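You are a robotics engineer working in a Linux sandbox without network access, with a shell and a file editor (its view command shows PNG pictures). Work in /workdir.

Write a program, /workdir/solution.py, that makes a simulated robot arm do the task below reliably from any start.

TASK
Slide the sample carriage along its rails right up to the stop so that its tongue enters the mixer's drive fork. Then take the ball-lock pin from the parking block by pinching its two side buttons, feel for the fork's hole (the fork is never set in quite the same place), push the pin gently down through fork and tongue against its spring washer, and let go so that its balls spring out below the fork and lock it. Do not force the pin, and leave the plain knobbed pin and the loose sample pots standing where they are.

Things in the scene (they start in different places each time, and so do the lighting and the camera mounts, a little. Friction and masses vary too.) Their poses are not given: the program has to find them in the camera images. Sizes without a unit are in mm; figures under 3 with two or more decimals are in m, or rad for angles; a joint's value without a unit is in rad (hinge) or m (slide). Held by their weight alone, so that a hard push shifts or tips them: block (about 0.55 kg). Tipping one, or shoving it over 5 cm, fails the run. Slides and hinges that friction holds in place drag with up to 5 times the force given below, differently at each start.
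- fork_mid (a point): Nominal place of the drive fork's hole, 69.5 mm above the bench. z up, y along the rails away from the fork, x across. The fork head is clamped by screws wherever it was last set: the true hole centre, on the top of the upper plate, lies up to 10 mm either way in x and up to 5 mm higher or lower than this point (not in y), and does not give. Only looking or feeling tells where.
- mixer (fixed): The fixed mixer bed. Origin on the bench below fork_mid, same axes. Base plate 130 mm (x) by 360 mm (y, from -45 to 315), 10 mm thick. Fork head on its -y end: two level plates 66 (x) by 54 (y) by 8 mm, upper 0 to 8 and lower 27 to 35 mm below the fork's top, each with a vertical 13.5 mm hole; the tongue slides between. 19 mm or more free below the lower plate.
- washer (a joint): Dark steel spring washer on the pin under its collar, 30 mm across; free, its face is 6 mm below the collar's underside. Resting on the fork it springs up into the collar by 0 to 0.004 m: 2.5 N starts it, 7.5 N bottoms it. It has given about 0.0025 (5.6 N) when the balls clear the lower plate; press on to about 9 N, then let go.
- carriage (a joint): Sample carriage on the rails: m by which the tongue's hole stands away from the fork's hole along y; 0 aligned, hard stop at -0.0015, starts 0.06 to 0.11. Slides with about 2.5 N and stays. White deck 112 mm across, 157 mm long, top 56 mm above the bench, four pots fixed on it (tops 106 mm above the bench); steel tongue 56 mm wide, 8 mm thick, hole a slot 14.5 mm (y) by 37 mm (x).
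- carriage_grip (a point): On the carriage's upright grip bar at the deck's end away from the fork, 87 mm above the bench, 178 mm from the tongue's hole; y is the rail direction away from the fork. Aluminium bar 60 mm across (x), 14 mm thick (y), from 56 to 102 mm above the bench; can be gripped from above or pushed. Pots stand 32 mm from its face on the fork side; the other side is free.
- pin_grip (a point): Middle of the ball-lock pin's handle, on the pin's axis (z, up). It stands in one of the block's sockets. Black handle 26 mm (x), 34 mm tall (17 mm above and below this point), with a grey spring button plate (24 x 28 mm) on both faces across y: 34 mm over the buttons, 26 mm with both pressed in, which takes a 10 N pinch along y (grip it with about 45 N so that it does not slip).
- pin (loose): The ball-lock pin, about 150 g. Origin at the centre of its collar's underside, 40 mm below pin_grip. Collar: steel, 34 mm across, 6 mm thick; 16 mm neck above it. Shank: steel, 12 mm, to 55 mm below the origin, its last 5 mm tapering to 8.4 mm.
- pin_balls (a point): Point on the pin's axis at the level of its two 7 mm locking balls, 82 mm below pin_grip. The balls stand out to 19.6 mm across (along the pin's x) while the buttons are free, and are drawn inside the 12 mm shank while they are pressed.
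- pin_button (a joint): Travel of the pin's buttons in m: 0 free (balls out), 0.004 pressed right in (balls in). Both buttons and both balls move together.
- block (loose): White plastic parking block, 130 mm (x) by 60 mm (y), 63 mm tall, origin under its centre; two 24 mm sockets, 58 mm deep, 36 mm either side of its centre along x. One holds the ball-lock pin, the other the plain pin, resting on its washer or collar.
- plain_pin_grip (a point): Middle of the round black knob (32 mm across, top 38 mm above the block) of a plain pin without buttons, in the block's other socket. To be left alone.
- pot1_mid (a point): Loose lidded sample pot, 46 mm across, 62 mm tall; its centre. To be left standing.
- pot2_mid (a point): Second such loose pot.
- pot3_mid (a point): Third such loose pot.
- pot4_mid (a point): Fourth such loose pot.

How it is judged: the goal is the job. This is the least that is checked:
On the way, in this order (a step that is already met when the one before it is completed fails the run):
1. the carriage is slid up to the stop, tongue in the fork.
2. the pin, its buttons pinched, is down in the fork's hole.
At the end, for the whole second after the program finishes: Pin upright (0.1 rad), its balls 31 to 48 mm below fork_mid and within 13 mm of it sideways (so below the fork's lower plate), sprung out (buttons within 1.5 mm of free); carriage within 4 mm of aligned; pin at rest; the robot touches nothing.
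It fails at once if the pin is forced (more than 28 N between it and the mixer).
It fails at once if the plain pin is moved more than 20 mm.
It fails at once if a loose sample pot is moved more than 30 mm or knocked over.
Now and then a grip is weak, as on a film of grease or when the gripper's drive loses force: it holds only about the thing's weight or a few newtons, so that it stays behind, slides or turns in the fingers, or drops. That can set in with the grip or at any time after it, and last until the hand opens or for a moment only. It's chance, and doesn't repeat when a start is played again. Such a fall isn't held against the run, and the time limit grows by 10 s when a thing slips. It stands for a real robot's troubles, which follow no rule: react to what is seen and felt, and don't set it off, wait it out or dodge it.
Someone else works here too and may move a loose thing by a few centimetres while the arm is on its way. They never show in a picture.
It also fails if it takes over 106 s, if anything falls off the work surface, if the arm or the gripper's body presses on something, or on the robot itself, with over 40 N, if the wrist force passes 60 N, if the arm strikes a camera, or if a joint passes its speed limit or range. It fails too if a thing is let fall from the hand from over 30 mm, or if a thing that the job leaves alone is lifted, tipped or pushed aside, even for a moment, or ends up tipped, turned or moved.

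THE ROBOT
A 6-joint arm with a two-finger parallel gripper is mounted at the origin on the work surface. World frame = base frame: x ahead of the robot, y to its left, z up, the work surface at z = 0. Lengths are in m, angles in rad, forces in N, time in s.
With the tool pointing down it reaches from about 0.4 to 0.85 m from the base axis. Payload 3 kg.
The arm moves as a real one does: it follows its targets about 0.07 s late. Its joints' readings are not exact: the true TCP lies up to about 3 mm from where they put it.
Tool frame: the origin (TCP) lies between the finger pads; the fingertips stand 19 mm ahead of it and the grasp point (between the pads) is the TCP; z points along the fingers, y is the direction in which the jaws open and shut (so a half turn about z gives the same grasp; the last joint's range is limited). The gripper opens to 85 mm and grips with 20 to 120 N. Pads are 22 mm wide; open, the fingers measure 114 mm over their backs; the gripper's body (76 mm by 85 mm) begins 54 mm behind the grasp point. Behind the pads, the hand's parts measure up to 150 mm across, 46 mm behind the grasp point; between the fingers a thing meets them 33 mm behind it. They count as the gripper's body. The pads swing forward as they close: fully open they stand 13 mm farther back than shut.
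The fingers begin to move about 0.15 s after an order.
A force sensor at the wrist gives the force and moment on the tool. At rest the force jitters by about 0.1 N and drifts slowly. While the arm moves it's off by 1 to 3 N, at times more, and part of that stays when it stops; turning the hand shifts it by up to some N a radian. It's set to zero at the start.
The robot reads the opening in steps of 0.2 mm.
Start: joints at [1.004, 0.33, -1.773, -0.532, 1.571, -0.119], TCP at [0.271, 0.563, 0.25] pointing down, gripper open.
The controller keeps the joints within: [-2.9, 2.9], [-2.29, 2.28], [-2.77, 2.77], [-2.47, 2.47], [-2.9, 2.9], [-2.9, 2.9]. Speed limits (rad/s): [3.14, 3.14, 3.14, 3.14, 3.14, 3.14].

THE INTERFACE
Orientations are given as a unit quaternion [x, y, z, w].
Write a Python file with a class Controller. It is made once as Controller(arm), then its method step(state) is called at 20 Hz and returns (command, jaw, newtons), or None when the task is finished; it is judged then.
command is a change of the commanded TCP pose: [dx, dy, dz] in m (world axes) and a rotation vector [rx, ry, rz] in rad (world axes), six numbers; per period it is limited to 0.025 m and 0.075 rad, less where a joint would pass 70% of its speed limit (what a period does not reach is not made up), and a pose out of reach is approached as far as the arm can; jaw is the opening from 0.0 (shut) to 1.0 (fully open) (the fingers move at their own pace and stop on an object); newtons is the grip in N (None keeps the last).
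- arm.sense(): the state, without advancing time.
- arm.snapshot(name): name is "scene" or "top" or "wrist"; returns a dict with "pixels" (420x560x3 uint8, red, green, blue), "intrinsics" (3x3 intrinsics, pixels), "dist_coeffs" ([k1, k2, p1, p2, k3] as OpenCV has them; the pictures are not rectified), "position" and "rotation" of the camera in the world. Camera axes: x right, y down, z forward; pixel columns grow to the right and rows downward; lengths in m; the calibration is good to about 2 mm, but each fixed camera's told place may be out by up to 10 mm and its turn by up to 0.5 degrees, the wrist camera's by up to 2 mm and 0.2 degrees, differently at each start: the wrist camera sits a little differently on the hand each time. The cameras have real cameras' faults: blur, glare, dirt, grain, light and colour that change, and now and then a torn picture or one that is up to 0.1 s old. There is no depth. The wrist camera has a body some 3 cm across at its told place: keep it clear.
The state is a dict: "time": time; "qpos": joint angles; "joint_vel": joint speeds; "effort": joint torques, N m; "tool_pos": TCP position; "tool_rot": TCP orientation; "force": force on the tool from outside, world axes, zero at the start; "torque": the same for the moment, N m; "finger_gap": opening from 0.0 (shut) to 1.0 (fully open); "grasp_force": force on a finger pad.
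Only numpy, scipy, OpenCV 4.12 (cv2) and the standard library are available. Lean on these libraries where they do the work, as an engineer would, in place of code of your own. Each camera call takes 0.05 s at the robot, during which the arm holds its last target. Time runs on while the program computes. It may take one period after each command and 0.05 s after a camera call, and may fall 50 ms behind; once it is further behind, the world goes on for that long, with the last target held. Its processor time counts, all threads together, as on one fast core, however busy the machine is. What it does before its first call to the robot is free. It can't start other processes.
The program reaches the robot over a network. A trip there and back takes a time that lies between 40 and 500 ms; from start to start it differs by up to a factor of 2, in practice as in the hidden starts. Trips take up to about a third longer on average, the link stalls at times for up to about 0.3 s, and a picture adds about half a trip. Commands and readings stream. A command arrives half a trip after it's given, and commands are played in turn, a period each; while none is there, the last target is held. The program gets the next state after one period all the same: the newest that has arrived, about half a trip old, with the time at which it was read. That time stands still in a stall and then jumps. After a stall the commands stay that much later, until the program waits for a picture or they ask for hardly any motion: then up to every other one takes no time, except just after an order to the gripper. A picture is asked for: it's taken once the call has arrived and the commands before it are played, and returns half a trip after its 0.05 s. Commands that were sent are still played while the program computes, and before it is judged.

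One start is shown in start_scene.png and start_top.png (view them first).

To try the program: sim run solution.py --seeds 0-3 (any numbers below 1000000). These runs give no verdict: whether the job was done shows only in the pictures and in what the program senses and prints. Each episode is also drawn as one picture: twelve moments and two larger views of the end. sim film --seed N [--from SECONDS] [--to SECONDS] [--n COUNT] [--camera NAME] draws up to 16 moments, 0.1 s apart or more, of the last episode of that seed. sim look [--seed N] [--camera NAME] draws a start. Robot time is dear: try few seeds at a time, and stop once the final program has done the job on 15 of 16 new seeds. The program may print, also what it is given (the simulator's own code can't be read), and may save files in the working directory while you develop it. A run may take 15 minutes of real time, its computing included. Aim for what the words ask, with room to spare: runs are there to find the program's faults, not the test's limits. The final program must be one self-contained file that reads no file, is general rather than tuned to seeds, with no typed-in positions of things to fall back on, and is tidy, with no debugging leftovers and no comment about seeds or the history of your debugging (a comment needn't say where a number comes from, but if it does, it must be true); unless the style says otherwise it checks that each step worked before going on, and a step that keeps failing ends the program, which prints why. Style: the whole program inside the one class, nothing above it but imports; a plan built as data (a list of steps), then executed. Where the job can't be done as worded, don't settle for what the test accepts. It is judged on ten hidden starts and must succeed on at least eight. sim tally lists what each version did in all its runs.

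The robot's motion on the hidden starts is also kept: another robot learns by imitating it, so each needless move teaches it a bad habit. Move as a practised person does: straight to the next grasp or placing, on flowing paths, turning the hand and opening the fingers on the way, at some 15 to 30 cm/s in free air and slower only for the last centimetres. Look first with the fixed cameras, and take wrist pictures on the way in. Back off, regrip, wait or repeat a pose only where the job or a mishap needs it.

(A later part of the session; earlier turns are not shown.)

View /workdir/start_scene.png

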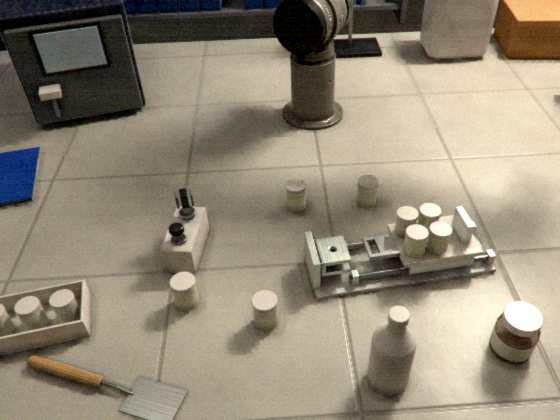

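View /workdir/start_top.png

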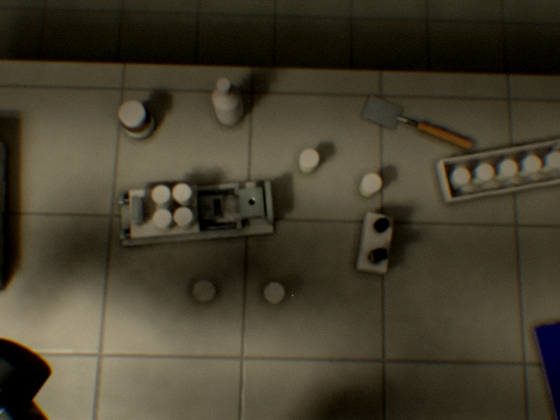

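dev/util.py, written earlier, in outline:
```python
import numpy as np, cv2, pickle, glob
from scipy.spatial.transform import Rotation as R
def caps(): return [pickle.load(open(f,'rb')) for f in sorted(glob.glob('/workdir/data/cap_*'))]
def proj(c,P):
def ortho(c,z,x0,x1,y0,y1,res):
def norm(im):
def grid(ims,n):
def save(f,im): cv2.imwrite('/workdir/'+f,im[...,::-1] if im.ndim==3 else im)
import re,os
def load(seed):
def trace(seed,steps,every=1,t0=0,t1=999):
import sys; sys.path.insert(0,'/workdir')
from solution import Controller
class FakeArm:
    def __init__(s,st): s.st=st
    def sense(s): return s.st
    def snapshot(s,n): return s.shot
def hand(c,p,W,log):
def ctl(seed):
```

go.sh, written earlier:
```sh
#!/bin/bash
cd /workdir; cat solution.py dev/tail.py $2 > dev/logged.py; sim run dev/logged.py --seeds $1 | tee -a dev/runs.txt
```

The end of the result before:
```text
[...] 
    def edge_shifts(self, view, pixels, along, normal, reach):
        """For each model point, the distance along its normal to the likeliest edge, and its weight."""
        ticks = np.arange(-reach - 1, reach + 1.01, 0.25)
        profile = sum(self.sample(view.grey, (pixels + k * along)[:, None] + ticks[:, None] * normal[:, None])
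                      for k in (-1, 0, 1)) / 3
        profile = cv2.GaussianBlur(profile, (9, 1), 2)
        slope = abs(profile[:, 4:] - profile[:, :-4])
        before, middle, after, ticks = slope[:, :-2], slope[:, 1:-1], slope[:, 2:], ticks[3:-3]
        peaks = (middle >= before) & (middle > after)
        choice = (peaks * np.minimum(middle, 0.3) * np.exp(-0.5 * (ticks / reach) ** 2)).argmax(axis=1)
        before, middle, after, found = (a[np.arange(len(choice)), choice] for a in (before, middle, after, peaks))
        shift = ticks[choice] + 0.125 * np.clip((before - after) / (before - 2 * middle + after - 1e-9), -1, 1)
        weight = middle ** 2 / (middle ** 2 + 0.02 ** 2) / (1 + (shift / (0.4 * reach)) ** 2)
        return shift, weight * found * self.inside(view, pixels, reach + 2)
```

```bash
cd /workdir && sed -n 175,400p solution.py
```

```bash
cd /workdir && sed -n 400,600p solution.py
```

```bash
cd /workdir && dev/go.sh 5007 && cd dev && python3 -c "
from util import *
trace(5007,['pinch','carry'])"; sim tally | tail -12
```

```text
    def push_carriage(self):
        """Pushes the bar with the back of a finger, briskly at first, until the stop is felt."""
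        start = self.carriage.copy()
        forward = -self.axes(start[3])[1]
        contact = self.BAR_BACK + self.FINGER_BACK
        end = contact - self.travel + self.STOP

        def spot(y):
            return self.offset(start, y=y, z=self.PUSH_HEIGHT)

        self.tare()
        legs = [(contact + 0.020, 0.18), (contact - 0.005, 0.06), (end + 0.018, 0.11), (end + 0.004, 0.045)]
        try:
            yield from self.move(*[(spot(max(y, end + 0.004)), speed) for y, speed in legs],
                                 watch=lambda: self.expect_free(38.0, "push again"))
            # A short, repeated push gives no reading of the rails' drag.
            drag = np.clip(-self.force(5) @ forward, 0.0, self.MAX_DRAG) if self.travel > 0.03 else self.MAX_DRAG
            while -self.force(2) @ forward < drag + 3.0:
                if (self.pose[:3] - spot(end)) @ forward > 0.055:
                    raise self.Fault("no stop felt at the end of the rails", "push again")
                yield from self.creep(forward, 0.007, 0.0013 + drag / self.SIDE_STIFFNESS, self.force(2))
        finally:
            moved = max(0.0, (self.state["tool_pos"] - spot(contact)) @ forward)
            self.carriage[:3] += forward * moved
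            self.travel = max(0.0, self.travel - moved)

    def check_tongue(self):
        """On the way to the pin, sees that the tongue is in the fork and gets a first sight of the hole."""
        rail = self.axes(self.carriage[3])[1]
        legs = [(self.offset(self.carriage, y=0.105, z=0.185), self.FAST)]
        if self.pose[2] < 0.15:
            back = self.pose[:3] + 0.012 * rail
            legs = [(back, 0.05), (back + 0.060 * self.UP, 0.2)] + legs
        yield from self.move(*legs, yaw=self.hand_yaw(self.carriage[3]),
                             watch=lambda: self.set_gap_above(0.135, self.OPEN_GAP))
        view = yield from self.look_from_hand()
        yaws = self.carriage[3] + np.linspace(-0.03, 0.03, 3)
        carriage, _ = self.search(view, self.deck_edges, self.carriage, 0.012, yaws, 0.001)
        carriage, deck_support = self.fit([view], self.rigid(self.deck_edges), carriage, [0.01, 0.01, 0.003, 0.02])
        near = self.offset(carriage, z=self.FORK_TOP)
        fork, _ = self.search(view, self.fork_edges, near, 0.02, [carriage[3]], 0.0007, blur=1.5)
        fork, rim_support = self.fit([view], self.rigid(self.rim_edges), fork, [0.01, 0.01, 1e-5, 1e-5])
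        if min(deck_support, rim_support) < 0.22:
            raise self.Fault("the fork is not clear in the wrist picture")
        # With the carriage at the stop, the line of sight meets the hole at a height the fork can have.
        ray = fork[:3] - view.pos
        fork[:3] += ray * ((carriage - fork)[:3] @ rail - self.STOP) / (ray @ rail)
        self.carriage, self.fork, self.fork_view = carriage, fork, view
        if abs(fork[2] - carriage[2] - self.FORK_TOP) > 0.009:
            raise self.Fault("the tongue is not in the fork", "push again")

    def sight_pin(self):
        """Looks at the handle in the block on the way down to it, and follows it if it has been moved."""
        self.gap = self.OPEN_GAP
        self.pin[2] = self.carriage[2] + self.PARKED_GRIP
        # Short of the pin and above it the fingers do not hide it; after a failure, further off still.
        stand_off = np.array([-0.025, 0.0, 0.065]) + np.array([-0.025, 0.0, 0.020]) * self.failures["sight_pin"]
        for _ in range(3):
            yaw = self.hand_yaw(self.pin[3])
            yield from self.travel_to(self.pin[:3] + stand_off @ self.axes(yaw), yaw=yaw, pitch=0.0)
            view = yield from self.look_from_hand()
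            expected, self.pin = self.pin, self.find_pin_in_block(view)
            if np.linalg.norm(self.pin[:2] - expected[:2]) < 0.025:
                self.parked = self.pin.copy()
                return
        raise self.Fault("the pin does not stay in one place")

    def sight_pin_in_fork(self):
        """Finds, from two sides, a pin that was left standing in the hole at some depth."""
        self.gap = self.OPEN_GAP
        views = []
        for y in (0.05, 0.0):
            above = self.offset(self.fork, y=y, z=self.PIN_LENGTH + self.HAND_HOVER - 0.015)
            yield from self.travel_to(above, yaw=self.hand_yaw(self.fork[3]), pitch=0.0)
            views.append((yield from self.look_from_hand()))
        self.pin = self.find_pin_in_fork(views)

    def pinch_pin(self):
        """Comes down round the handle and presses both buttons in."""
        yaw = self.hand_yaw(self.pin[3])
        grip = self.pin[:3] - self.seat[1] * self.axes(yaw)[1]
        self.tare()
        yield from self.move((grip + 0.040 * self.UP, 0.10), (grip + 0.012 * self.UP, 0.10), (grip, 0.05),
                             yaw=yaw, turn=(0, 1), watch=lambda: self.expect_free(9.0, "regrip"))
        self.tare()
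        self.zero_force[2] -= self.PIN_WEIGHT
        self.gap = 0.0
        if not (yield from self.until(lambda: self.pinched() and self.state["grasp_force"] > 0.6 * self.GRIP_FORCE)):
            raise self.Fault("the buttons are not pressed in", "regrip")
        self.seat = np.r_[self.axes(yaw) @ (self.pin[:3] - self.state["tool_pos"]), 0.0, 0.0]

    def carry_pin(self):
        """Draws the pin straight up and takes it to just above the fork's hole."""
        here = self.pose[:3]
        yaw = self.hand_yaw(self.fork[3])
        above = self.fork[:3] + self.TIP_HOVER * self.UP - self.tip(yaw)
        clear = np.r_[here[:2], max(here[2], above[2], self.carriage[2] + 0.112 - self.tip()[2])]
        if np.linalg.norm(above[:2] - here[:2]) < 0.03:
            clear[2] = above[2]
        yield from self.move((here + 0.3 * (clear - here), 0.12), (clear, 0.2), (above, self.FAST),
                             yaw=yaw, turn=(2, 3), watch=self.expect_pin)

    def sight_hole(self):
        """Measures the pin's tip and the hole in one picture, so that the camera's errors cancel."""
        view = yield from self.look_from_hand()
        self.expect_pin()
        both = [self.fork_view, view]
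        deck, _ = self.fit(both, self.rigid(self.deck_edges), self.carriage, [0.01, 0.01, 0.005, 0.02])
        self.seat[2] += deck[2] - self.carriage[2]
        self.carriage = deck
        self.seat = self.find_seat(view)
        lean = self.pose[4] + self.seat[4]
        if abs(lean) > 0.025 or self.pose[2] + self.tip()[2] - self.fork[2] < self.TIP_HOVER - 0.008:
            pitch = -self.seat[4]
            above = self.fork[:3] + self.TIP_HOVER * self.UP - self.tip(pitch=pitch)
            yield from self.move((above, 0.08), pitch=pitch, watch=self.expect_pin)
            raise self.Fault("the pin has slid or turned in the fingers")
        fork, _ = self.search(view, self.fork_edges, self.fork, 0.008, [self.fork[3]], 0.0007, blur=1.5)
        fork, _ = self.fit(both, self.rigid(self.rim_edges), fork, [0.01, 0.01, 0.005, 1e-5])
        fork, support = self.fit([view], self.rigid(self.hole_edges), fork, [0.01, 0.01, 1e-5, 1e-5], (2, 1.5))
        if support < 0.25 or abs(fork[2] - deck[2] - self.FORK_TOP) > 0.008:
            raise self.Fault("the hole is not clear in the wrist picture")
        if (deck - fork)[:3] @ self.axes(deck[3])[1] > 0.002:
            raise self.Fault("the tongue stands short of the hole", "repark and push")
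        self.fork = fork

    def feel_for_hole(self):
        """Lowers the tip into the hole. If a second look has not cured a miss, tries a ring of places round it."""
        # At the stop, the tongue's slot covers a little of the hole on the carriage's side.
        aim = self.offset(self.fork, y=-0.0005) - self.tip()
        yield from self.move((aim + 0.018 * self.UP, 0.07), (aim + 0.0015 * self.UP, 0.035), watch=self.expect_pin)
        self.tare()
        if (yield from self.tip_enters()):
            return
        if self.failures["feel_for_hole"] and self.depth() > -0.003:
            for bearing in self.fork[3] + np.radians([180, 120, 60, 0, 300, 240]):
                spot = aim + 0.004 * self.axes(bearing)[0]
                yield from self.move((np.r_[self.pose[:2], aim[2] + 0.007], 0.03))
                yield from self.until(lambda: self.depth() < -0.003)
                yield from self.move((spot + 0.007 * self.UP, 0.02), (spot + 0.0015 * self.UP, 0.015))
                if (yield from self.tip_enters()):
                    return
        raise self.Fault("the tip does not find the hole", "back out")

    def tip_enters(self):
        """Lowers the tip until it is in the hole (True) or rests on the plate (False)."""
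        while self.force()[2] < 4.0:
            if self.depth() > 0.002:
                return True
            self.expect_pin()
            yield from self.creep(-self.UP, 0.010, 0.0024, self.side_force())
        return False

    def press_pin(self):
        """Pushes the pin home, giving way sideways, and never leads by more than the washer can take up."""
        while (force := self.force(2)[2]) < self.PRESS_FORCE:
            self.expect_pin()
            if self.depth() > self.WASHER_DEPTH + self.WASHER_TRAVEL + 0.005:
                raise self.Fault("the pin slides up in the fingers", "regrip")
            spring = np.clip((self.WASHER_FULL - force) / self.WASHER_RATE, 0.0, self.WASHER_TRAVEL)
            room = spring - 0.0003 + max(force, 0.0) / self.DOWN_STIFFNESS
            if force < 2.5:
                room += np.interp(self.depth(), [0.030, 0.038, self.WASHER_DEPTH], [0.004, 0.0015, 0.0])
            yield from self.creep(-self.UP, 0.022, room, self.side_force())
        if self.pin_is_out():
            raise self.Fault("the pin jams in the hole", "back out")

    def free_buttons(self):
        """Eases the fingers open. The buttons follow them only if the balls are out below the fork."""
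        self.gap = self.EASED_GAP
        yield from self.until(lambda: self.opening() > self.EASED_GAP - 0.0015)
        yield from self.command(self.pose)
        if self.state["grasp_force"] < 1.5:
            raise self.Fault("the buttons stay in", "regrip")

    def let_go(self):
        """Opens the fingers clear of the buttons."""
        self.pin_at_fork = self.over(self.fork, 0.05)
        if not self.pin_at_fork:
            self.pin = self.parked.copy()
        self.gap = max(self.gap, self.RELEASE_GAP)
        if not (yield from self.until(lambda: self.opening() > 0.038)):
            raise self.Fault("the fingers do not open")

    def check_lock(self):
        """Draws the hand clear and sees that the pin stays down."""
        locked = self.fork[:3] + (self.PIN_LENGTH - self.LOCKED_DEPTH) * self.UP
        yield from self.move((np.r_[self.pose[:2], locked[2] + self.HAND_HOVER], 0.15))
        view = yield from self.look_from_hand()
        yaws = self.pose[3] + np.linspace(-0.2, 0.2, 5)
        pin, score = self.search(view, self.handle_edges, locked, 0.06, yaws, 0.001)
        if score < 0.35:
            raise self.Fault("the pin is not seen standing in the fork")
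        pin, _ = self.fit([view], self.rigid(self.handle_edges), pin, [0.01, 0.01, 1e-4, 0.1])
        if np.linalg.norm(pin[:2] - locked[:2]) > 0.005:
            raise self.Fault("the pin does not sit right down on the fork", "regrip")

    # ------------------------------------------------------------------ remedies

    def check_grip(self):
        """Comes to a halt and tells a lost pin from a weakly held one."""
        change = self.last_change
        for share in (0.8, 0.6, 0.4, 0.2):
            yield from self.command(self.pose + share * change)
        halted = self.state["time"]
        yield from self.until(lambda: self.state["time"] > halted + 0.6)
        if self.pinched():
            return
        self.expect_full_hand()
        in_socket = self.over(self.parked, 0.01) and self.pose[2] < self.parked[2] + 0.025
        raise self.Fault("the grip is too weak", "repark" if self.pin_is_out() and not in_socket else "regrip")

    def repark_pin(self):
        """Puts the pin back in its socket, where it can be let go and gripped afresh."""
        def watch():
            self.expect_full_hand()
            self.expect_free(9.0, "regrip")

        yaw = self.hand_yaw(self.parked[3])
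        rest = self.parked[:3] - self.PIN_LENGTH * self.UP - self.tip(yaw)
        self.tare()
        legs = [(np.r_[rest[:2], min(self.pose[2], rest[2] + 0.040)], 0.08)]
        if not self.over(self.parked, 0.01):
            height = max(self.pose[2], rest[2] + 0.095)
            legs = [(np.r_[self.pose[:2], height], 0.08), (np.r_[rest[:2], height], 0.15),
                    (rest + 0.040 * self.UP, 0.08)]
```

```text
                    (rest + 0.040 * self.UP, 0.08)]
        yield from self.move(*legs, yaw=yaw, turn=(0, min(2, len(legs))), watch=watch)
        self.tare()
        while self.force(2)[2] < 4.0 and self.state["tool_pos"][2] > rest[2] + 0.002:
            self.expect_full_hand()
            yield from self.creep(-self.UP, 0.02, 0.005)

    # ------------------------------------------------------------------ feeling

    def recent(self, key, count):
        return np.mean([state[key] for state in list(self.history)[-count:]], axis=0)

    def tare(self):
        self.zero_force, self.zero_torque = self.recent("force", 6), self.recent("torque", 6)

    def force(self, count=1):
        return self.recent("force", count) - self.zero_force

    def side_force(self):
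        """Sideways force on the shank, from the moment, which is less noisy than the force."""
        return np.cross(self.UP, self.state["torque"] - self.zero_torque) / self.TIP_LEVER

    def opening(self):
        return self.state["finger_gap"] * self.FULL_GAP

    def pinched(self):
        return 0.023 < self.opening() < 0.0275

    def expect_pin(self):
        if not self.pinched():
            raise self.Fault("the buttons are no longer pinched", "check grip")

    def expect_full_hand(self):
        if self.opening() < 0.008:
            raise self.Fault("the hand is empty", "regrip")

    def expect_free(self, limit, remedy):
        if np.linalg.norm(self.force(2)) > limit:
            raise self.Fault("the hand ran into something", remedy)

    def tip(self, yaw=None, pitch=None):
        """The held pin's tip relative to the TCP, in world axes."""
        hand = Rotation.from_euler("yz", [self.pose[4] if pitch is None else pitch,
                                          self.pose[3] if yaw is None else yaw])
        lean = Rotation.from_rotvec([self.seat[3], self.seat[4], 0.0])
        return hand.apply(self.seat[:3] - lean.apply(self.PIN_LENGTH * self.UP))

    def depth(self):
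        return self.fork[2] - self.state["tool_pos"][2] - self.tip()[2]

    def over(self, place, radius):
        return np.linalg.norm(self.pose[:2] - place[:2]) < radius

    def pin_is_out(self):
        return not (self.over(self.fork, 0.02) and self.depth() > self.STANDING_DEPTH)

    # ------------------------------------------------------------------ motion

    @staticmethod
    def axes(yaw):
        """The axes of a frame turned by yaw, as rows."""
        c, s = np.cos(yaw), np.sin(yaw)
        return np.array([[c, s, 0.0], [-s, c, 0.0], [0.0, 0.0, 1.0]])

    def offset(self, pose, y=0.0, z=0.0):
        return pose[:3] + np.array([0.0, y, z]) @ self.axes(pose[3])

    @staticmethod
    def hand_yaw(yaw):
        """Of the two yaws that give the same grasp, the one with the camera on the far side."""
        return (yaw + np.pi / 2) % np.pi - np.pi / 2

    def command(self, pose):
        rot = Rotation.from_euler("xyz", [np.pi, pose[4], pose[3]])
        turn = (rot * self.rot.inv()).as_rotvec()
        self.last_change = pose - self.pose
        self.pose, self.rot = pose.copy(), rot
        yield np.r_[self.last_change[:3], turn]

    def set_gap_above(self, height, gap):
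        if self.pose[2] > height:
            self.gap = gap

    def until(self, condition, seconds=1.8):
        """Holds still until the condition is met; returns whether it was."""
        for _ in range(round(seconds / self.PERIOD)):
            if condition():
                return True
            yield from self.command(self.pose)
        return False

    def move(self, *legs, yaw=None, pitch=None, turn=None, watch=None):
        """Follows legs of (point, speed), smoothed so that corners are rounded and speeds blend.

        The hand turns between the points numbered in turn (by default all the way).
        watch is called once a period.
        """
        points = np.array([self.pose[:3]] + [point for point, _ in legs])
        angles = np.array([self.pose[3:], [self.pose[3] if yaw is None else yaw,
                                           self.pose[4] if pitch is None else pitch]])
        first, last = turn or (0, len(legs))
        spans = np.linalg.norm(np.diff(points, axis=0), axis=1) / [speed for _, speed in legs] + 1e-6
        spans[last - 1] += max(0.0, np.linalg.norm(angles[1] - angles[0]) / self.TURN_RATE - spans[first:last].sum())
        knots = np.r_[0.0, np.cumsum(spans)]
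        window = np.hanning(11)[1:-1]
        margin = (len(window) - 1) * self.PERIOD
        times = np.arange(self.PERIOD - margin, knots[-1] + margin + self.PERIOD, self.PERIOD)
        tracks = ([np.interp(times, knots, column) for column in points.T]
                  + [np.interp(times, knots[[first, last]], column) for column in angles.T])
        for pose in np.transpose([np.convolve(track, window / window.sum(), "valid") for track in tracks]):
            yield from self.command(pose)
            if watch:
                watch()

    def travel_to(self, point, **options):
        """Moves through free air, rising first if the hand is still down among things."""
        legs = [(point, self.FAST)]
        if self.pose[2] < point[2] - 0.015:
            legs.insert(0, (np.r_[self.pose[:2], point[2]], 0.15))
        yield from self.move(*legs, turn=(len(legs) - 1, len(legs)), **options)

    def creep(self, direction, speed, room, load=np.zeros(3)):
        """One period of guarded motion, giving way to the sideways part of load.

        Readings come late, so the target is kept within room of the last one, which bounds the
        force of a sudden contact. Beyond that it only crawls, and while the link stalls it waits.
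        """
        change = np.zeros(3)
        if self.state["time"] > self.history[-2]["time"]:
            ahead = (self.pose[:3] - self.state["tool_pos"]) @ direction
            change += direction * np.clip(room - ahead, self.CRAWL * self.PERIOD, speed * self.PERIOD)
            side = load - (load @ direction) * direction
            change += np.clip(side - np.clip(side, -0.6, 0.6), -8.0, 8.0) * self.YIELD * self.PERIOD
        yield from self.command(self.pose + np.r_[change, 0.0, 0.0])

    # ------------------------------------------------------------------ finding things

    def find_mixer(self, top, scene):
        """For each fixed camera, the carriage's pose and its distance from the fork."""
        yaws, cell = np.radians(np.arange(-180, 180, 5)), 0.004
        from_top, from_scene = (self.scores(view, self.carriage_edges, *self.WORK_AREA, yaws, cell, blur=0.8)
                                for view in (top, scene))
        scores = from_top + ndimage.maximum_filter(from_scene, (3, 15, 15))  # the cameras may disagree a little
        rough, score = self.best(scores, self.WORK_AREA[0], yaws, cell)
        if score < 0.6:
            raise self.Fault("no carriage in the fixed cameras' pictures")
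        found = []
        for view, reach in ((top, 0.008), (scene, 0.032)):
            yaws = rough[3] + np.radians(np.arange(-6, 7, 1.5))
            pose, _ = self.search(view, self.carriage_edges, rough, reach, yaws, 0.002)
            pose, _ = self.fit([view], self.rigid(self.carriage_edges), pose, [0.01, 0.01, 1e-4, 0.1], (2, 1.5, 1.5))
            near = self.offset(pose, y=-np.mean(self.START_TRAVEL), z=self.FORK_TOP)
            fork, _ = self.search(view, self.fork_edges, near, 0.03, [pose[3]], 0.001, blur=1.5)
            found.append((pose, (pose - fork)[:3] @ self.axes(pose[3])[1]))
        return found

    def find_parked_pin(self, top, scene):
        """Finds the block from above; from the side, the taller of its two dark heads is the handle."""
        yaws, cell = np.radians(np.arange(-90, 90, 5)), 0.004
        scores = (self.scores(top, self.head_edges, *self.WORK_AREA, yaws, cell, blur=0.8, dark_inside=True)
                  + 0.5 * self.scores(top, self.block_edges, *self.WORK_AREA, yaws, cell, blur=0.8))
        block, score = self.best(scores, self.WORK_AREA[0], yaws, cell)
        if score < 0.6:
            raise self.Fault("no parking block in the top camera's picture")
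        sockets = [block[:3] + side * self.SOCKET * self.axes(block[3])[0] for side in (-1, 1)]
        centre = self.project(scene, block[:3] + 0.1 * self.UP)
        window = np.log(cv2.getRectSubPix(scene.grey, (80, 100), tuple(centre)) + 0.05)
        dark = np.maximum(np.median(window) - 0.3 - window, 0)
        matches = []
        for handle, knob in (sockets, sockets[::-1]):
            shape = np.zeros((70, 50), np.uint8)
            for foot, radius, heights in ((handle, 14, (92, 126)), (knob, 15, (87, 99))):
                rims = np.vstack([self.ring(0, 0, z, radius)[:, :3] for z in heights]) + foot
                outline = np.rint((self.project(scene, rims) - centre + [25, 35]) * 16).astype(np.int32)
                cv2.fillConvexPoly(shape, cv2.convexHull(outline), 255, cv2.LINE_AA, 4)
            shape = cv2.GaussianBlur(shape.astype(np.float32), (0, 0), 1)
            matches.append(cv2.matchTemplate(dark, shape, cv2.TM_CCOEFF_NORMED).max())
        return np.r_[sockets[np.argmax(matches)] + self.PARKED_GRIP * self.UP, block[3]]

    def find_pin_in_block(self, view):
        """The handle's pose. Where the plain pin's knob is clear, only the other socket is searched."""
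        yaws, cell, enough = np.radians(np.arange(-90, 90, 5)), 0.001, 0.5
        near = self.pin[:3]
        scores = self.scores(view, self.handle_edges, near, 0.09, yaws, cell)
        knob, knob_score = self.search(view, self.knob_edges, near - self.PARKED_GRIP * self.UP, 0.15, [0.0], 0.0015)
        if knob_score > 0.72:
            ticks = (np.arange(scores.shape[1]) - scores.shape[1] // 2) * cell
            apart = np.hypot(near[0] + ticks[:, None] - knob[0], near[1] + ticks - knob[1])
            scores, enough = scores * (abs(apart - 2 * self.SOCKET) < 0.013), 0.42
        pose, score = self.best(scores, near, yaws, cell)
        pose, support = self.fit([view], self.rigid(self.handle_edges), pose, [0.01, 0.01, 1e-4, 0.1])
        if score < enough or support < 0.22:
            raise self.Fault("the pin is not seen standing in the block")
        return pose

    def find_pin_in_fork(self, views):
        """The handle's pose: at its true height, both views match it in the same place."""
        yaws, cell = self.pose[3] + np.linspace(-0.6, 0.6, 9), 0.001
        matches = []
        for depth in np.arange(0.005, 0.057, 0.004):
            near = self.fork[:3] + (self.PIN_LENGTH - depth) * self.UP
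```

```text
seed 5007: ran (27.54 s, 0.65 s of it while the program computed)
  peaks (forces smoothed over 0.04 s; joint_speed as a share of its limit): {'wrist_N': 23.51, 'joint_speed': 0.17}
  printed:
    /workdir/data/run_1799220485200126951.pkl
    0.0 survey  s1.14 s0.63 f0.73 s0.58 s0.64 f0.71 s0.69 s0.92
    4.1 sight_carriage  s0.31 f0.48
    8.2 push_carriage err 1.8 peak 12.2
    9.8 check_tongue h 73.9 s0.51 f0.50 s0.76 f0.44
    11.9 sight_pin shift [  -1.2    1.2   -2.6 -102.8] s0.86 s0.75 f0.53
    14.3 pinch_pin  peak 4.3
    16.2 sight_hole h 74.7 seat [-0.   1.7  0.5 -0.1 -1.3] travel -1.9 f0.38 f0.76 f0.76 s0.70 f0.56 f0.63
    18.8 feel_for_hole  peak 1.6
    23.7 press_pin depth 53.9 side [-0.2 -1.2] peak 8.4
    24.1 free_buttons gap 31.4 grasp 5.0
    24.7 let_go  peak 6.8
    25.8 check_lock  s0.56 f0.49
    25.8 s: the pin is locked in the fork.
seed 5007 drawn, picture: /workdir/pics/film_78_5007.png
1 run
11.89 pinch z171.3 [0.62 6.97 2.43] [-1.68 -0.65  0.15] [ 0.02 -0.03 -0.00] 62 62.0 0.0
12.39 pinch z171.0 [-0.37  0.06  1.02] [-1.62 -1.03 -0.25] [ 0.03 -0.04 -0.01] 62 62.0 0.0
12.43 pinch z170.2 [-1.12  0.16  1.80] [-1.61 -1.13 -0.20] [ 0.02 -0.05  0.00] 62 62.0 0.0
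12.47 pinch z168.8 [-2.48  0.34  3.25] [-1.68 -0.95 -0.35] [ 0.04 -0.04  0.00] 62 62.0 0.0
12.54 pinch z166.6 [-4.52  0.62  5.41] [-1.52 -1.00 -0.15] [ 0.03 -0.04  0.01] 62 62.0 0.0
12.59 pinch z163.7 [-7.19  0.98  8.16] [-1.58 -1.06 -0.05] [ 0.03 -0.05  0.01] 62 62.0 0.0
12.63 pinch z160.4 [-10.33   1.42  11.16] [-1.84 -1.15 -0.28] [ 0.03 -0.04  0.01] 62 62.0 0.0
12.69 pinch z156.8 [-13.24   1.64  14.24] [-1.85 -0.81 -0.40] [ 0.03 -0.03 -0.00] 62 62.0 0.0
12.72 pinch z153.0 [-16.01   1.86  17.61] [-1.60 -0.36  0.16] [ 0.02 -0.04  0.00] 62 62.0 0.0
12.79 pinch z149.1 [-17.50   1.48  18.77] [-0.83 -0.55  0.39] [ 0.03 -0.03  0.01] 62 62.0 0.0
12.84 pinch z144.8 [-18.24   0.93  20.03] [-2.90 -1.41 -0.48] [ 0.05 -0.03  0.00] 62 62.0 0.0
12.89 pinch z140.4 [-17.16  -0.46  21.85] [-3.78 -1.27  1.30] [-0.02 -0.02  0.01] 62 62.0 0.0
12.94 pinch z135.7 [-14.73  -1.37  23.55] [-2.14 -1.02  0.50] [ 0.02 -0.05  0.00] 62 62.0 0.0
12.98 pinch z130.9 [-12.46  -1.81  25.30] [-1.83 -1.22  0.72] [ 0.02 -0.05  0.01] 62 62.0 0.0
13.04 pinch z126.3 [-9.10 -2.25 25.40] [-1.68 -1.20  0.62] [ 0.01 -0.05 -0.00] 62 62.0 0.0
13.08 pinch z122.1 [-6.74 -2.32 26.43] [-1.94 -1.64  0.97] [ 0.02 -0.06  0.00] 62 62.0 0.0
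13.13 pinch z118.4 [-4.37 -2.16 26.13] [-2.17 -0.29  0.80] [ 0.02 -0.06  0.01] 62 62.0 0.0
13.17 pinch z115.1 [-3.16 -1.95 26.48] [-2.30 -0.41 -0.17] [ 0.03 -0.07  0.00] 62 62.0 0.0
13.23 pinch z112.4 [-1.45 -1.55 23.27] [-2.80 -0.46 -0.47] [ 0.03 -0.05 -0.00] 62 62.0 0.0
13.28 pinch z110.3 [-0.21 -1.58 21.54] [-2.75  0.72 -0.28] [ 0.03 -0.05  0.00] 62 62.0 0.0
13.32 pinch z108.6 [ 0.77 -1.77 20.26] [-2.16  0.02 -0.39] [ 0.02 -0.05  0.00] 62 62.0 0.0
13.38 pinch z107.5 [ 1.95 -2.08 17.65] [-1.88 -1.06 -0.33] [ 0.02 -0.05 -0.01] 62 62.0 0.0
13.44 pinch z106.8 [ 2.31 -2.00 14.33] [-2.59 -1.96 -0.23] [ 0.02 -0.06  0.01] 62 62.0 0.0
13.47 pinch z106.5 [ 2.06 -1.71 12.13] [-2.65 -0.89 -1.06] [ 0.02 -0.04  0.01] 62 62.0 0.0
13.53 pinch z106.4 [ 1.56 -1.21  8.35] [-1.87 -0.32 -0.30] [ 0.03 -0.03  0.01] 62 62.0 0.0
13.58 pinch z106.4 [ 1.23 -0.89  5.78] [-1.66 -0.45  0.36] [ 0.03 -0.04  0.01] 62 62.0 0.0
13.62 pinch z106.4 [ 1.02 -0.68  4.12] [-1.92 -1.52 -0.16] [ 0.02 -0.04  0.01] 0 62.0 0.0
13.69 pinch z106.4 [ 0.75 -0.44  2.30] [-1.78 -1.10  0.37] [ 0.03 -0.04  0.01] 0 62.0 0.0
13.74 pinch z106.4 [ 0.60 -0.32  1.55] [-1.77 -0.75  0.34] [ 0.02 -0.04  0.00] 0 62.0 0.0
13.79 pinch z106.4 [ 0.50 -0.23  1.16] [-1.68 -0.75  0.16] [ 0.04 -0.03  0.01] 0 62.0 0.0
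13.84 pinch z106.4 [ 0.42 -0.16  0.97] [-1.94 -0.75  0.34] [ 0.02 -0.04  0.00] 0 62.0 0.0
13.88 pinch z106.4 [ 0.36 -0.12  0.91] [-1.92 -0.86  0.10] [ 0.02 -0.05 -0.01] 0 62.0 0.0
13.93 pinch z106.4 [ 0.31 -0.08  0.85] [-1.86 -0.76  0.19] [ 0.03 -0.05 -0.00] 0 62.0 0.0
13.97 pinch z106.4 [ 0.26 -0.05  0.78] [-1.49 -0.72  0.16] [ 0.02 -0.05  0.00] 0 62.0 0.0
14.03 pinch z106.4 [ 0.20 -0.01  0.73] [-1.76 -0.86  0.25] [ 0.02 -0.04 -0.01] 0 55.1 0.0
14.08 pinch z106.4 [0.17 0.01 0.69] [-1.64 -0.91  0.06] [ 0.03 -0.04  0.00] 0 47.7 0.0
14.13 pinch z106.4 [0.14 0.03 0.65] [-1.72 -0.87  0.30] [ 0.02 -0.04  0.00] 0 40.1 0.0
14.18 pinch z106.4 [0.17 0.09 0.66] [-1.12  1.48  1.60] [ 0.41 -0.13 -0.00] 0 32.7 4.0
14.23 pinch z106.4 [0.20 0.14 0.66] [-2.66 -2.29  1.96] [-0.30  0.07  0.00] 0 25.3 23.6
14.28 carry z106.5 [0.21 0.14 0.56] [-1.97 -0.75  2.56] [ 0.09 -0.04 -0.00] 0 24.9 50.6
14.33 carry z107.0 [0.21 0.14 0.03] [-1.96 -0.66  2.54] [ 0.09 -0.04  0.01] 0 24.9 50.6
14.37 carry z108.4 [ 0.21  0.14 -1.29] [-2.05 -0.68  2.48] [ 0.09 -0.03  0.01] 0 24.9 50.6
14.43 carry z110.8 [ 0.21  0.15 -3.69] [-1.78 -0.70  2.65] [ 0.08 -0.03 -0.00] 0 24.9 50.6
14.49 carry z114.4 [ 0.22  0.15 -7.29] [-1.86 -0.60  2.58] [ 0.08 -0.03  0.01] 0 24.9 50.6
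14.54 carry z119.1 [  0.21   0.15 -12.07] [-1.82 -0.70  2.48] [ 0.08 -0.03  0.01] 0 24.9 50.6
14.59 carry z125.0 [  0.21   0.15 -17.93] [-1.95 -0.67  2.52] [ 0.09 -0.04 -0.00] 0 24.9 50.6
14.64 carry z131.8 [  0.21   0.15 -24.74] [-1.89 -0.55  2.60] [ 0.08 -0.03  0.00] 0 24.9 50.6
14.65 carry z139.5 [  0.21   0.15 -32.39] [-1.81 -0.63  2.63] [ 0.09 -0.04 -0.00] 0 24.9 50.6
14.73 carry z147.9 [ -0.00   0.28 -39.90] [-1.71 -1.51  0.24] [-0.07 -0.21 -0.01] 0 24.9 50.4
14.78 carry z157.1 [ -0.93   0.87 -46.94] [-1.83 -0.50 -3.37] [ 0.00 -0.03  0.01] 0 24.9 50.2
14.83 carry z166.7 [ -1.87   1.44 -52.81] [-1.93 -1.14 -1.90] [ 0.03 -0.05  0.00] 0 24.9 50.2
14.88 carry z176.3 [ -2.70   1.60 -57.28] [-1.62 -0.55 -2.78] [-0.03 -0.13  0.01] 0 24.9 50.1
14.93 carry z185.2 [ -2.92   0.37 -60.81] [-0.52 -1.44 -3.42] [-0.05 -0.14 -0.00] 0 24.9 50.2
14.98 carry z192.7 [ -2.90  -2.77 -59.51] [-1.27 -0.84 -3.00] [-0.01 -0.09 -0.00] 0 24.9 50.2
15.01 carry z198.2 [ -2.93  -8.19 -61.01] [-1.42 -2.28 -3.50] [ 0.00 -0.07  0.00] 0 24.9 50.2
15.07 carry z201.8 [ -2.94 -16.12 -52.90] [-1.46 -1.61 -3.13] [ 0.02 -0.05  0.00] 0 24.9 50.2
15.14 carry z203.5 [ -2.99 -26.20 -42.07] [-0.10 -0.32 -0.55] [ 0.02 -0.05  0.00] 0 24.9 50.2
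15.18 carry z204.1 [ -3.14 -37.59 -34.67] [-1.40 -1.24 -2.37] [-0.07 -0.03  0.00] 0 24.9 50.2
15.23 carry z204.0 [ -3.17 -48.61 -25.59] [-2.18 -1.15 -1.65] [-0.03 -0.05 -0.00] 0 24.9 50.2
15.29 carry z203.7 [ -3.20 -57.64 -16.44] [ 0.07 -2.54 -2.82] [-0.06 -0.05  0.00] 0 24.9 50.2
15.34 carry z203.5 [ -2.69 -65.18  -9.77] [-1.84 -2.35 -2.97] [-0.02  0.02  0.01] 0 24.9 50.2
15.38 carry z203.2 [ -1.06 -72.42  -3.76] [-1.34 -1.99 -0.28] [-0.09 -0.08 -0.00] 0 24.9 50.2
15.43 carry z202.9 [  0.12 -76.00   0.89] [ 0.81 -2.09 -0.69] [-0.08 -0.10  0.00] 0 24.9 50.2
15.49 carry z202.7 [ -0.32 -74.88   1.74] [-0.86 -1.28 -2.02] [-0.01 -0.05 -0.00] 0 24.9 50.2
15.53 carry z202.4 [ -1.04 -78.86   1.22] [-1.99 -0.26 -2.41] [ 0.01 -0.05  0.00] 0 24.9 50.2
15.57 carry z202.1 [ -1.77 -78.48   0.31] [-1.98  0.72 -3.27] [ 0.04 -0.02 -0.01] 0 24.9 50.2
15.62 carry z201.9 [ -1.72 -78.34   0.35] [-1.12 -1.08 -1.55] [ 0.01 -0.05  0.01] 0 24.9 50.2
15.69 carry z201.6 [ -1.58 -73.51   0.38] [-1.21 -1.50 -2.58] [ 0.03 -0.05 -0.00] 0 24.9 50.2
15.74 carry z201.4 [ -1.57 -71.60   0.34] [ 0.62 -2.74 -2.80] [ 0.03 -0.04  0.01] 0 24.9 50.2
15.79 carry z201.2 [ -1.53 -67.76   0.27] [-0.86 -3.46 -2.71] [ 0.02 -0.05  0.00] 0 24.9 50.2
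15.83 carry z201.1 [ -1.48 -63.64   0.19] [-2.00 -1.29 -2.99] [ 0.02 -0.04  0.00] 0 24.9 50.2
15.89 carry z201.0 [ -1.34 -53.00  -0.02] [-0.17  0.16 -2.64] [ 0.03 -0.05  0.00] 0 24.9 50.2
15.94 carry z201.0 [ -1.21 -42.69  -0.23] [-0.89 -1.09 -1.02] [ 0.03 -0.03  0.00] 0 24.9 50.2
15.98 carry z200.9 [ -1.08 -33.56  -0.41] [-0.59 -0.73 -1.45] [ 0.05 -0.04  0.00] 0 24.9 50.2
16.04 carry z200.9 [ -0.87 -21.07  -0.65] [-2.21 -1.37 -1.23] [ 0.07 -0.05 -0.01] 0 24.9 50.2
version 17, dev/inj_miss.py: 1 runs, on seeds 24; peak wrist force 24 N, highest fall 0 mm, largest shift of a thing to be left alone 0 mm
version 18, dev/inj_short.py: 1 runs, on seeds 22; peak wrist force 24 N, highest fall 2 mm, largest shift of a thing to be left alone 0 mm
version 19, dev/inj_moved.py: 1 runs, on seeds 23; peak wrist force 28 N, highest fall 0 mm, largest shift of a thing to be left alone 0 mm
version 20, dev/inj_inplate.py: 1 runs, on seeds 25; peak wrist force 32 N, highest fall 0 mm, largest shift of a thing to be left alone 0 mm
version 21, dev/inj_hover.py: 1 runs, on seeds 26; peak wrist force 18 N, highest fall 8 mm, largest shift of a thing to be left alone 0 mm
version 22, dev/inj_moved.py: 1 runs, on seeds 23; peak wrist force 27 N, highest fall 0 mm, largest shift of a thing to be left alone 0 mm
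version 23, dev/logged.py: 8 runs, on seeds 100-107; peak wrist force 30 N, highest fall 0 mm, largest shift of a thing to be left alone 0 mm
version 24, dev/inj_rim.py: 2 runs, on seeds 27-28; peak wrist force 28 N, highest fall 33 mm, largest shift of a thing to be left alone 0 mm
version 25, dev/inj_miss2.py: 1 runs, on seeds 29; peak wrist force 23 N, highest fall 0 mm, largest shift of a thing to be left alone 0 mm
version 26, solution.py: 16 runs, on seeds 5000-5015; peak wrist force 34 N, highest fall 0 mm, largest shift of a thing to be left alone 2 mm
version 27, dev/logged.py: 1 runs, on seeds 5007; peak wrist force 24 N, highest fall 0 mm, largest shift of a thing to be left alone 1 mm
The program as it stands hasn't run.
```

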